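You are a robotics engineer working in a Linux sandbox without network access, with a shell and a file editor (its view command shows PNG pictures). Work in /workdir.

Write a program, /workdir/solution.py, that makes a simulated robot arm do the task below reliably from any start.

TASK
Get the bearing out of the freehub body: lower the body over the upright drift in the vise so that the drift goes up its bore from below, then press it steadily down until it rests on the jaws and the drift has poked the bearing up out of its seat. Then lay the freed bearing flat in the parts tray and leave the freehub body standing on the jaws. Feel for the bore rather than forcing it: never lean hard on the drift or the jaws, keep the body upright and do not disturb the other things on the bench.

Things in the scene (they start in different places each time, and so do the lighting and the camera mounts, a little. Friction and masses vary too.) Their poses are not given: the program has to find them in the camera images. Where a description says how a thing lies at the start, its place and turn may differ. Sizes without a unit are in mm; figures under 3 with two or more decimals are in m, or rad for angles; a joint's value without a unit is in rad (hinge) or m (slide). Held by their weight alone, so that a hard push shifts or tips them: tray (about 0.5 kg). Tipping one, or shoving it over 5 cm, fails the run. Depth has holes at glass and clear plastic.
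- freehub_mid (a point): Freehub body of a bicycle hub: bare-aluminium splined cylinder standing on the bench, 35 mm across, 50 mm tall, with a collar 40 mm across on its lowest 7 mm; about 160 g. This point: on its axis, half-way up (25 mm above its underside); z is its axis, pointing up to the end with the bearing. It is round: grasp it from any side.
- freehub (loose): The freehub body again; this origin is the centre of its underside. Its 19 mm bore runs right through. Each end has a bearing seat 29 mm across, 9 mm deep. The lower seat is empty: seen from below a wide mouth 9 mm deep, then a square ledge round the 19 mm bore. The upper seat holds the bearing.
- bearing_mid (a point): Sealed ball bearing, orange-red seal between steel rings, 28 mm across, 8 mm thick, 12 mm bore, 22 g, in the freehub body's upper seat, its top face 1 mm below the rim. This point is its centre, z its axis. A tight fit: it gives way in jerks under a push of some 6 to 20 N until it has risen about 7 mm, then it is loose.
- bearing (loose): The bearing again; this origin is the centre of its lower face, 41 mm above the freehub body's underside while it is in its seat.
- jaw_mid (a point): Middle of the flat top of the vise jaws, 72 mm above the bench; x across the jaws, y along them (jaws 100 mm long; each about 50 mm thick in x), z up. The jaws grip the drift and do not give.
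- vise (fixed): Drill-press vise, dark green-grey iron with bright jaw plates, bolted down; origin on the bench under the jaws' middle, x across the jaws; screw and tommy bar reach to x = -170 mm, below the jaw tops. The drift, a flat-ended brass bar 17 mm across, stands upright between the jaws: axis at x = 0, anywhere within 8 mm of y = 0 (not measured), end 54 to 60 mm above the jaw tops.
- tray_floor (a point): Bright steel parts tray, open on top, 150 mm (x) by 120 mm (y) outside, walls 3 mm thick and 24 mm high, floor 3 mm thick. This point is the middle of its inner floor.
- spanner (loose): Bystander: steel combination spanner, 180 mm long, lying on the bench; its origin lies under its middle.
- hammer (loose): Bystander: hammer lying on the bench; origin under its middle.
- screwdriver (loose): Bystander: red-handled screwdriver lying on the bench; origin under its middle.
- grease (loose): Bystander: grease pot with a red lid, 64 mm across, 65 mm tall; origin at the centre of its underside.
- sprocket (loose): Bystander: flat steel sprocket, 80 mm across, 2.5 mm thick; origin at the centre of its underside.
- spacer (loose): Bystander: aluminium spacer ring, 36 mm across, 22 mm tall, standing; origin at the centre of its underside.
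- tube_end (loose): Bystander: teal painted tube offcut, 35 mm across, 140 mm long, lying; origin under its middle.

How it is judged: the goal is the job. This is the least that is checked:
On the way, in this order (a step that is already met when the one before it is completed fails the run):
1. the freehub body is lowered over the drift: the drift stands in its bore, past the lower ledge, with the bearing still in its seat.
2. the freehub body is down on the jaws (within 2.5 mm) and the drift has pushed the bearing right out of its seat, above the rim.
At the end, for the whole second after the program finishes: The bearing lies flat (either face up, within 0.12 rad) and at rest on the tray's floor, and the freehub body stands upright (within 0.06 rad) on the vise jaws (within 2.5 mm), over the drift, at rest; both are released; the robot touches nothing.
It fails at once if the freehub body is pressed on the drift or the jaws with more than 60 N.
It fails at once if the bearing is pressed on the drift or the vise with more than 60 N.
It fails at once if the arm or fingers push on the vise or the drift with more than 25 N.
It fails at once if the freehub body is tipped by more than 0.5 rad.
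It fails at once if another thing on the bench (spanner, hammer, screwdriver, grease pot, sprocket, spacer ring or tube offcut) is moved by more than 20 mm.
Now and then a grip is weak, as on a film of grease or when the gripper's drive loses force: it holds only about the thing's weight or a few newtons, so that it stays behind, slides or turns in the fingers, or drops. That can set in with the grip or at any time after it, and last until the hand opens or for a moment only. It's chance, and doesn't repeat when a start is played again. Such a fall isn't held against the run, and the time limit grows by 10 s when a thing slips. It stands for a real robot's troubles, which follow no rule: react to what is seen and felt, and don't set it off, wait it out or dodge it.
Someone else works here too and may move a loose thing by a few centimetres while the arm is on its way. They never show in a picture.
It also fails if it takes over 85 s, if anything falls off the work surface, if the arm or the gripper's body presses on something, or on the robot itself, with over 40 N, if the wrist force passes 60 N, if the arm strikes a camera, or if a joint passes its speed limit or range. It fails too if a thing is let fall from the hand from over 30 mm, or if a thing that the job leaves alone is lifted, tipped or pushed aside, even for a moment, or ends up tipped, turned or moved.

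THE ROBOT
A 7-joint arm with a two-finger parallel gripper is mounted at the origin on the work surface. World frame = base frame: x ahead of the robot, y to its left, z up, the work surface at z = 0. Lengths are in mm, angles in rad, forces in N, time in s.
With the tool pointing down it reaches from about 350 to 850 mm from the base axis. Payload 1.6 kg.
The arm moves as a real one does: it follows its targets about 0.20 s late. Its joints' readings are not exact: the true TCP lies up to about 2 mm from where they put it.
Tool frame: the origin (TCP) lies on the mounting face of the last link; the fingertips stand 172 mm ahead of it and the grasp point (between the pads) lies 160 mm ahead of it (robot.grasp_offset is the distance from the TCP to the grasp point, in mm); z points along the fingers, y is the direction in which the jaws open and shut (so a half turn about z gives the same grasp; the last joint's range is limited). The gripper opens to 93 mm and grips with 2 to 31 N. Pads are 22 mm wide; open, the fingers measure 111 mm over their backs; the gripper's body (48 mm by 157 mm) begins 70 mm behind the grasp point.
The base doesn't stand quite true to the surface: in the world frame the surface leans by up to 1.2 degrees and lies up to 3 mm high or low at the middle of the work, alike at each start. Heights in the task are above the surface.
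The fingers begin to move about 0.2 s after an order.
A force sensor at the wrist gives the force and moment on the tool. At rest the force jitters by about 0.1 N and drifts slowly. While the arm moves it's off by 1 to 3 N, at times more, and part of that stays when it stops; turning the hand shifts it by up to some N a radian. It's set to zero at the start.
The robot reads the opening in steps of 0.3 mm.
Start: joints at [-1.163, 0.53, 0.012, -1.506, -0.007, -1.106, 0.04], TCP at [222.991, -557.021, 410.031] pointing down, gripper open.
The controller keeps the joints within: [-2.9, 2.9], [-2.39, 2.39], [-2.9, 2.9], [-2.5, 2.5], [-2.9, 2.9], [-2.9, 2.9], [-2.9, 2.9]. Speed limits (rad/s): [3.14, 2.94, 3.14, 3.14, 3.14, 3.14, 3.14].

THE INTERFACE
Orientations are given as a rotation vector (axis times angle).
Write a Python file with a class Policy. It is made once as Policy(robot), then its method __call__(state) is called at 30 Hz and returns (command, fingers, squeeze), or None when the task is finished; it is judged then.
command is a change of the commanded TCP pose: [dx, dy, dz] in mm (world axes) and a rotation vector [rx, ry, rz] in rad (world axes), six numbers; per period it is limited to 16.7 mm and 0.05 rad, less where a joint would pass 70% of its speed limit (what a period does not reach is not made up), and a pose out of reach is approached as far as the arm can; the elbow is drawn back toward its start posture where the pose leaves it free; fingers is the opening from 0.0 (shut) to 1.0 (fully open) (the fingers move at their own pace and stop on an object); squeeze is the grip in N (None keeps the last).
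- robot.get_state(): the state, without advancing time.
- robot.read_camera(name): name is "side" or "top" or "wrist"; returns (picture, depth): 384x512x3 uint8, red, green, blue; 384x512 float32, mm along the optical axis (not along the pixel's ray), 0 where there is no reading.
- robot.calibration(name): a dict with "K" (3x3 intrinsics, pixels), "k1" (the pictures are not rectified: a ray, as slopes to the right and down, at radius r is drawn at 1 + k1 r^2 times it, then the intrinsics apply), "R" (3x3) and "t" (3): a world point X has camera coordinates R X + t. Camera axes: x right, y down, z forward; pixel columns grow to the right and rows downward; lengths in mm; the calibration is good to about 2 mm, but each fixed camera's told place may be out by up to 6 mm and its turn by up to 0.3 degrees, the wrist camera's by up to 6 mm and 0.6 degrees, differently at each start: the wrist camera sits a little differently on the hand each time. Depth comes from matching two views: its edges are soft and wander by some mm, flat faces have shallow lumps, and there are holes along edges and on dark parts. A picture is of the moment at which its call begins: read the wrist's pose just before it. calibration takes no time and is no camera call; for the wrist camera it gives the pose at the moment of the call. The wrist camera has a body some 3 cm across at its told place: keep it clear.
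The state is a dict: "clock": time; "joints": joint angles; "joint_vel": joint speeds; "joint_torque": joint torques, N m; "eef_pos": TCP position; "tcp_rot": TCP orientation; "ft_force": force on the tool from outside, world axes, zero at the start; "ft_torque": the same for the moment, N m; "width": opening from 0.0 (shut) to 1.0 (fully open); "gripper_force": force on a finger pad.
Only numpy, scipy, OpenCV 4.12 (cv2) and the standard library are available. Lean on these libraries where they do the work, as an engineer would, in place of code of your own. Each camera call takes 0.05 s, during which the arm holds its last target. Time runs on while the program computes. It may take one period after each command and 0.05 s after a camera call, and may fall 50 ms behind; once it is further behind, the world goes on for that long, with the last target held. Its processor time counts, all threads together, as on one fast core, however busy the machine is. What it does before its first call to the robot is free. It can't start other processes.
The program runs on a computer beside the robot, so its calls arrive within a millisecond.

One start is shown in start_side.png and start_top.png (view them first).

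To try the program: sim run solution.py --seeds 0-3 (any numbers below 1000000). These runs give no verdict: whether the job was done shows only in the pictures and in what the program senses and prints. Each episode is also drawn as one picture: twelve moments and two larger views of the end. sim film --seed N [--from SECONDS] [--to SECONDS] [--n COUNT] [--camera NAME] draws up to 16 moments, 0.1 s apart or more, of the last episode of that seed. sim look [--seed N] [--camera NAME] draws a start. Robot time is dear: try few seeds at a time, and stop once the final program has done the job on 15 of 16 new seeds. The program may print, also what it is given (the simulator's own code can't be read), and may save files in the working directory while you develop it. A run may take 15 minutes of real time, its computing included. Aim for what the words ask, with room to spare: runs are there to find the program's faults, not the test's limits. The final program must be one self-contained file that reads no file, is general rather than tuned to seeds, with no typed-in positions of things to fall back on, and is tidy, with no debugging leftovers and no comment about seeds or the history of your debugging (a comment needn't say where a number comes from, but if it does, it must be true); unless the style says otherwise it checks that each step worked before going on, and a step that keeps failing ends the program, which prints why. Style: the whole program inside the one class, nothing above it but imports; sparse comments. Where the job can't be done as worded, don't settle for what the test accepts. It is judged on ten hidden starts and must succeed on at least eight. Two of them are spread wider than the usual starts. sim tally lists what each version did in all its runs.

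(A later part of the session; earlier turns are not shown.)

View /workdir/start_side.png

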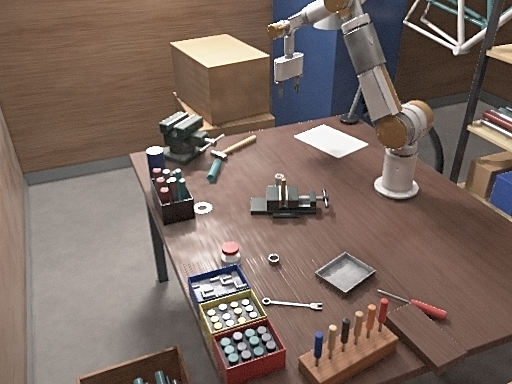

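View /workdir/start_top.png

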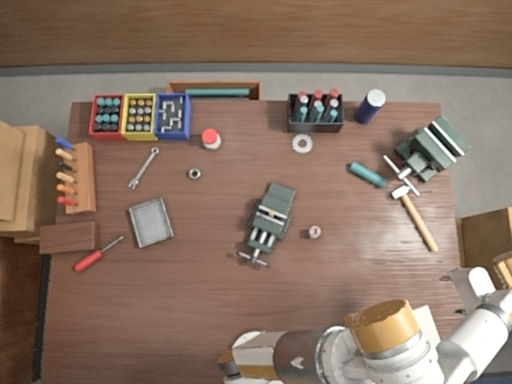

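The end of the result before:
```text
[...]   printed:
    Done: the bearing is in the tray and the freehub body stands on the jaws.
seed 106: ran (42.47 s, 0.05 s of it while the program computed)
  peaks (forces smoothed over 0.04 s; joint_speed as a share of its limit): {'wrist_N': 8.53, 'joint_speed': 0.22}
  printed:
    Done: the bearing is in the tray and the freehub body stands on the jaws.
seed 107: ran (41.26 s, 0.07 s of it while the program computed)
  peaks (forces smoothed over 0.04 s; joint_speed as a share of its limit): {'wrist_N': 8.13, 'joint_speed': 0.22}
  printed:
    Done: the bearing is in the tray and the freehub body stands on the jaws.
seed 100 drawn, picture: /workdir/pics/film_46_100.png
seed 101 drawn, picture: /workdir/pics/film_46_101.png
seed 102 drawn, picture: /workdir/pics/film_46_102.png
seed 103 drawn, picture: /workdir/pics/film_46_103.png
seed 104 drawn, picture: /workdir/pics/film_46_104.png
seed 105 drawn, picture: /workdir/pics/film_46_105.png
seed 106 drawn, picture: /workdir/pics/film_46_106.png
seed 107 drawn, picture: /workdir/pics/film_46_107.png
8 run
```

```bash
cd /workdir; cat > m.py <<'E'
import cv2,sys,numpy as np
L=[cv2.resize(cv2.imread(f)[675:],None,fx=.8,fy=.8) for f in sys.argv[1:]]
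cv2.imwrite('a.png',np.vstack([np.hstack(L[i:i+2]) for i in range(0,len(L),2)]))
E
python3 m.py pics/film_46_10*.png; sim film --seed 104 --from 29 --to 41 --n 16 --camera wrist
```

View /workdir/a.png

```text
picture: /workdir/pics/part_1_104.png
```

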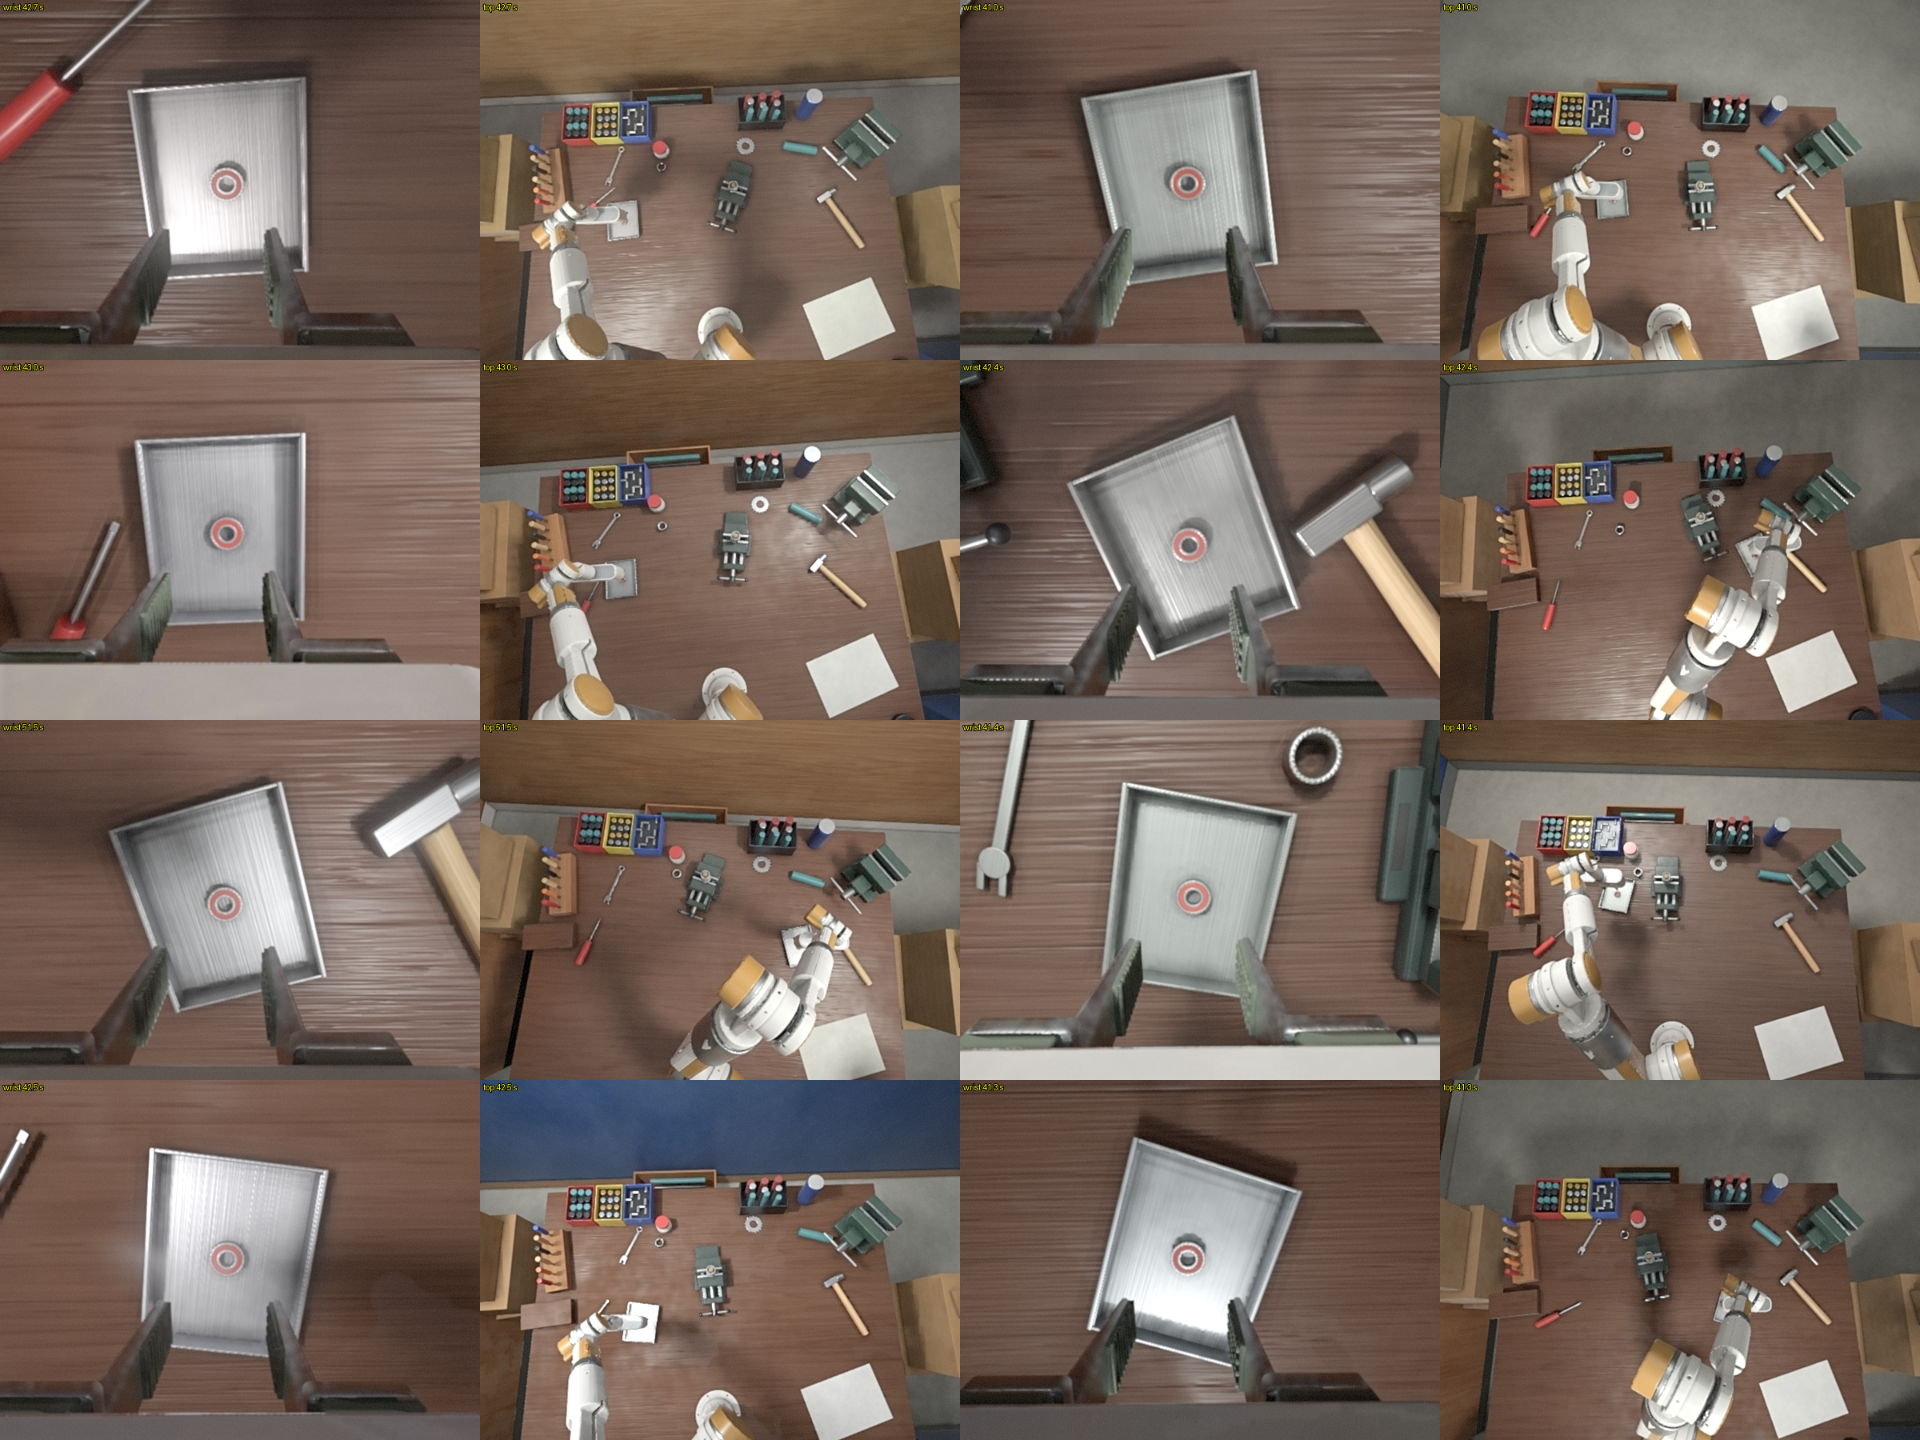

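View /workdir/pics/part_1_104.png

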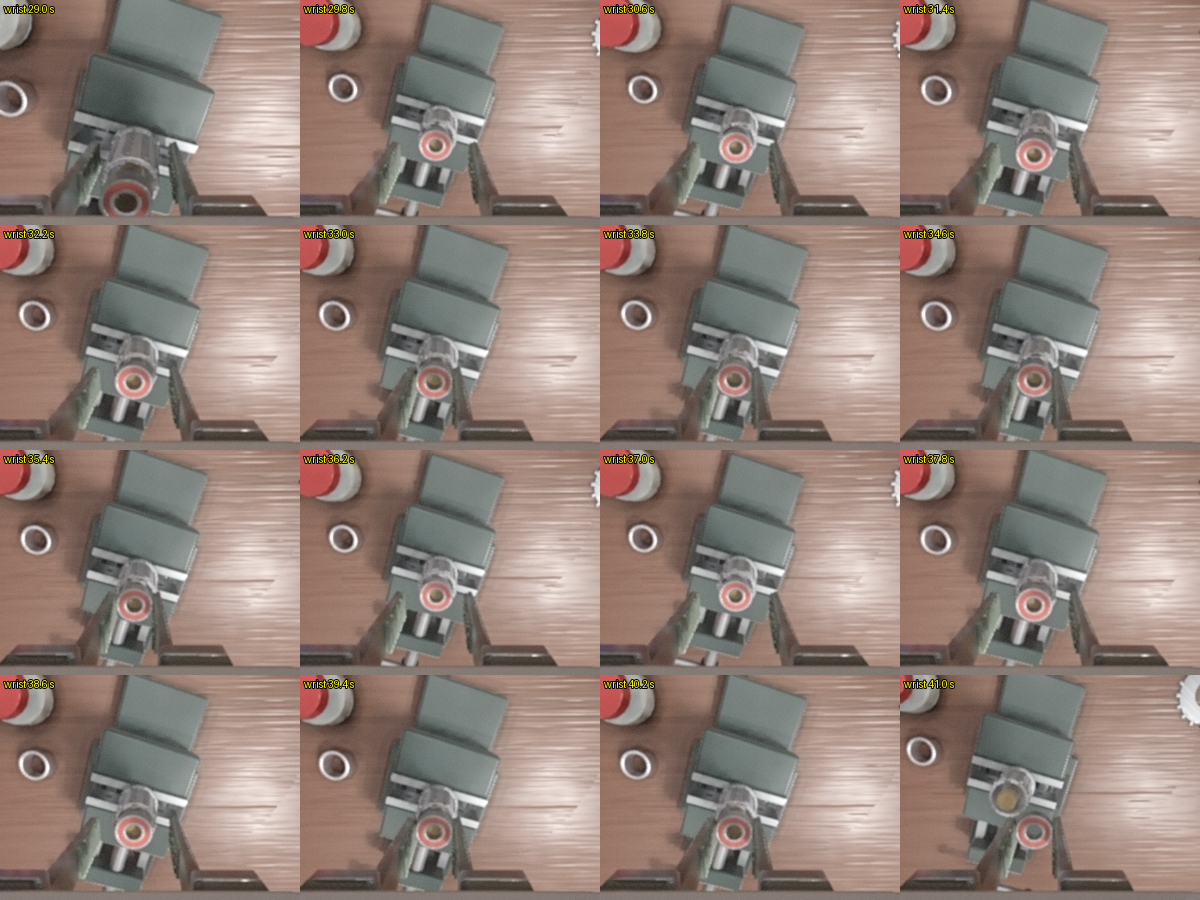

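```bash
cd /workdir; sim run solution.py --seeds 108-115 | tee o.txt | grep -v drawn; python3 m.py $(grep -o '/workdir/pics/.*png' o.txt); sim tally solution.py
```

View /workdir/a.png

```text
seed 108: ran (41.23 s, 0.07 s of it while the program computed)
  peaks (forces smoothed over 0.04 s; joint_speed as a share of its limit): {'wrist_N': 7.31, 'joint_speed': 0.23}; upsets: ['tray was moved 27 mm at 1.6 s']
  printed:
    Done: the bearing is in the tray and the freehub body stands on the jaws.
seed 109: ran (42.69 s, 0.07 s of it while the program computed)
  peaks (forces smoothed over 0.04 s; joint_speed as a share of its limit): {'wrist_N': 6.58, 'joint_speed': 0.28}
  printed:
    Done: the bearing is in the tray and the freehub body stands on the jaws.
seed 110: ran (45.2 s, 0.08 s of it while the program computed)
  peaks (forces smoothed over 0.04 s; joint_speed as a share of its limit): {'wrist_N': 8.85, 'joint_speed': 0.24}
  printed:
    Done: the bearing is in the tray and the freehub body stands on the jaws.
seed 111: ran (42.3 s, 0.08 s of it while the program computed)
  peaks (forces smoothed over 0.04 s; joint_speed as a share of its limit): {'wrist_N': 9.26, 'joint_speed': 0.25}
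  printed:
    Done: the bearing is in the tray and the freehub body stands on the jaws.
seed 112: ran (41.73 s, 0.08 s of it while the program computed)
  peaks (forces smoothed over 0.04 s; joint_speed as a share of its limit): {'wrist_N': 9.17, 'joint_speed': 0.24}
  printed:
    Done: the bearing is in the tray and the freehub body stands on the jaws.
seed 113: ran (42.41 s, 0.09 s of it while the program computed)
  peaks (forces smoothed over 0.04 s; joint_speed as a share of its limit): {'wrist_N': 9.65, 'joint_speed': 0.22}
  printed:
    Done: the bearing is in the tray and the freehub body stands on the jaws.
seed 114: ran (43.83 s, 0.07 s of it while the program computed)
  peaks (forces smoothed over 0.04 s; joint_speed as a share of its limit): {'wrist_N': 9.03, 'joint_speed': 0.25}
  printed:
    Done: the bearing is in the tray and the freehub body stands on the jaws.
seed 115: ran (50.85 s, 0.08 s of it while the program computed)
  peaks (forces smoothed over 0.04 s; joint_speed as a share of its limit): {'wrist_N': 9.97, 'joint_speed': 0.23}
  printed:
    The freehub body is not down on the jaws yet.
    Done: the bearing is in the tray and the freehub body stands on the jaws.
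8 run
version 1, probe.py: 16 runs, on seeds 0-15; peak wrist force 0 N, highest fall 0 mm, largest shift of a thing to be left alone 0 mm
version 2, ex.py: 2 runs, on seeds 0-1; peak wrist force 0 N, highest fall 0 mm, largest shift of a thing to be left alone 0 mm
version 3, exr.py: 2 runs, on seeds 0-1; peak wrist force 19 N, highest fall 1 mm, largest shift of a thing to be left alone 0 mm
version 4, exr.py: 2 runs, on seeds 1-2; peak wrist force 15 N, highest fall 1 mm, largest shift of a thing to be left alone 0 mm
version 5, dev.py: 2 runs, on seeds 0-1; peak wrist force 10 N, highest fall 0 mm, largest shift of a thing to be left alone 0 mm
version 6, dev.py: 8 runs, on seeds 2-9; peak wrist force 12 N, highest fall 0 mm, largest shift of a thing to be left alone 0 mm
version 7, dev.py: 2 runs, on seeds 4-5; peak wrist force 34 N, highest fall 1 mm, largest shift of a thing to be left alone 0 mm
version 8, dev.py: 1 runs, on seeds 4; peak wrist force 8 N, highest fall 111 mm, largest shift of a thing to be left alone 0 mm
version 9, dev.py: 1 runs, on seeds 6; peak wrist force 7 N, highest fall 56 mm, largest shift of a thing to be left alone 0 mm
version 10, dev.py: 1 runs, on seeds 7; peak wrist force 3 N, highest fall 49 mm, largest shift of a thing to be left alone 0 mm
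version 11, dev.py: 1 runs, on seeds 9; peak wrist force 9 N, highest fall 105 mm, largest shift of a thing to be left alone 0 mm
version 12, solution.py as it stands: 16 runs, on seeds 100-115; peak wrist force 10 N, highest fall 1 mm, largest shift of a thing to be left alone 0 mm
```

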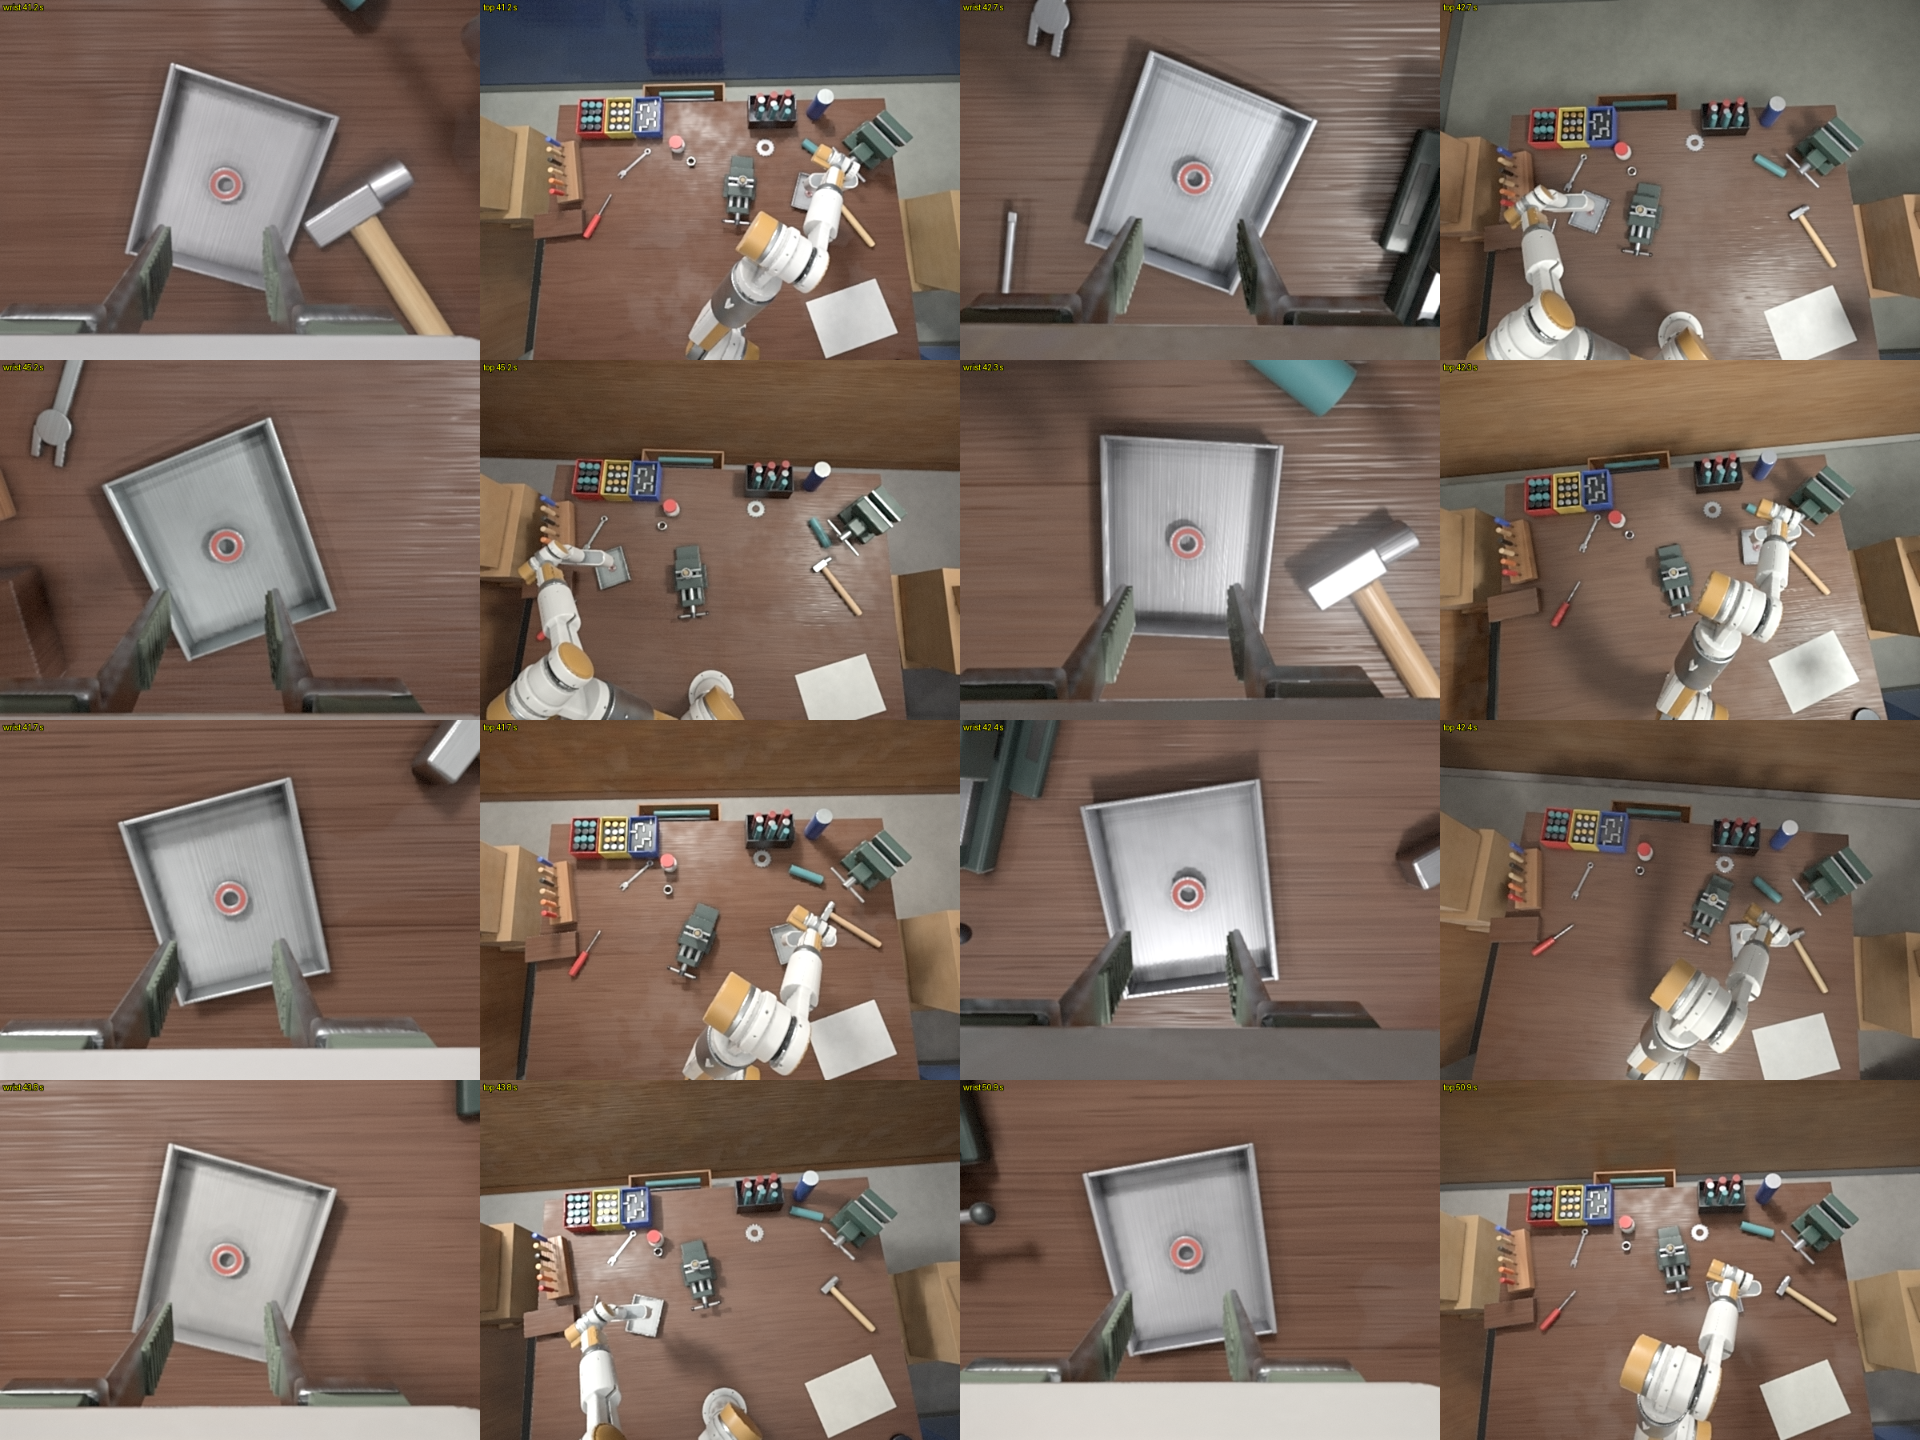

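```bash
cd /workdir; sim film --seed 115 --from 9 --to 24 --n 16 --camera wrist; cp $(ls -t pics/part_*115.png | head -1) a.png; rm -rf logs data __pycache__ dev.py exr.py; grep -nE "seed|debug|open\(" solution.py; wc -l solution.py
```

View /workdir/a.png

```text
picture: /workdir/pics/part_2_115.png
614 solution.py
```

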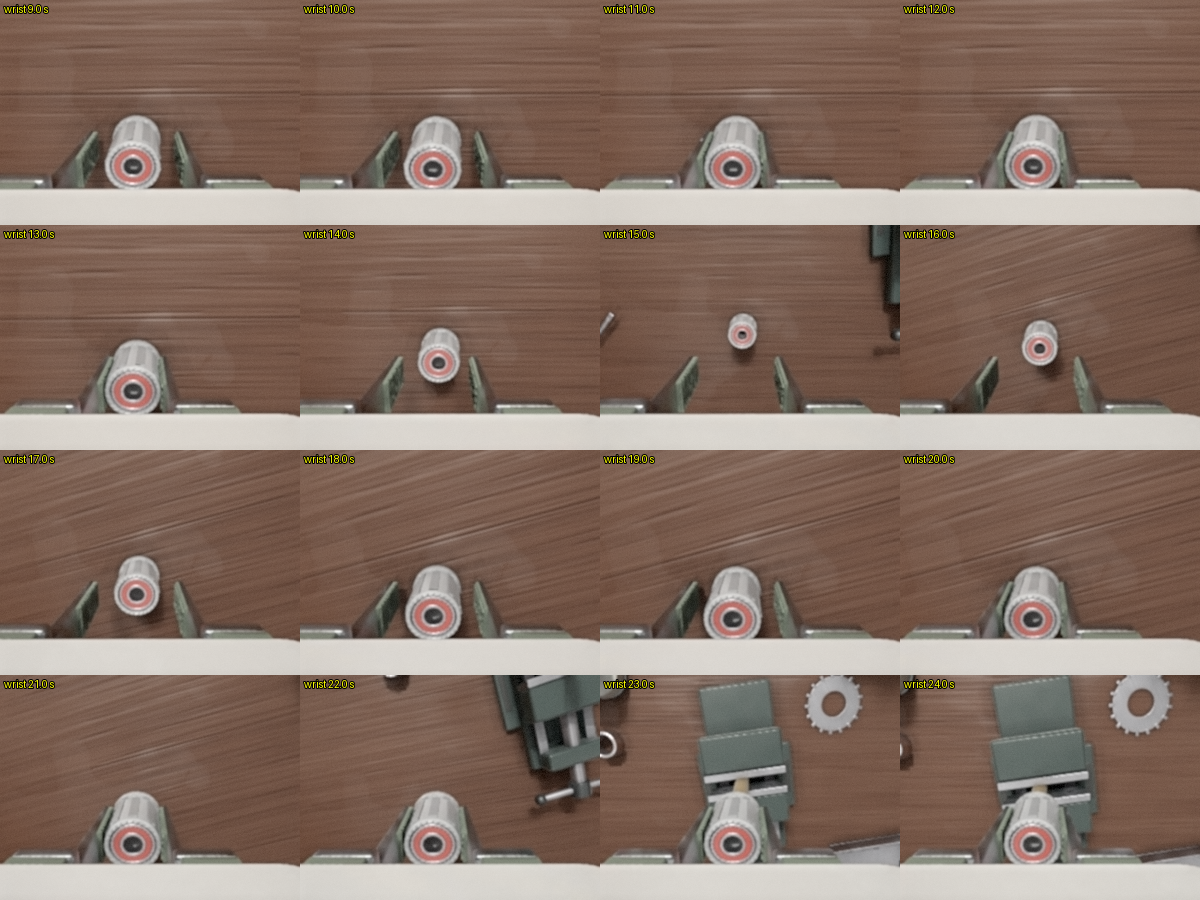

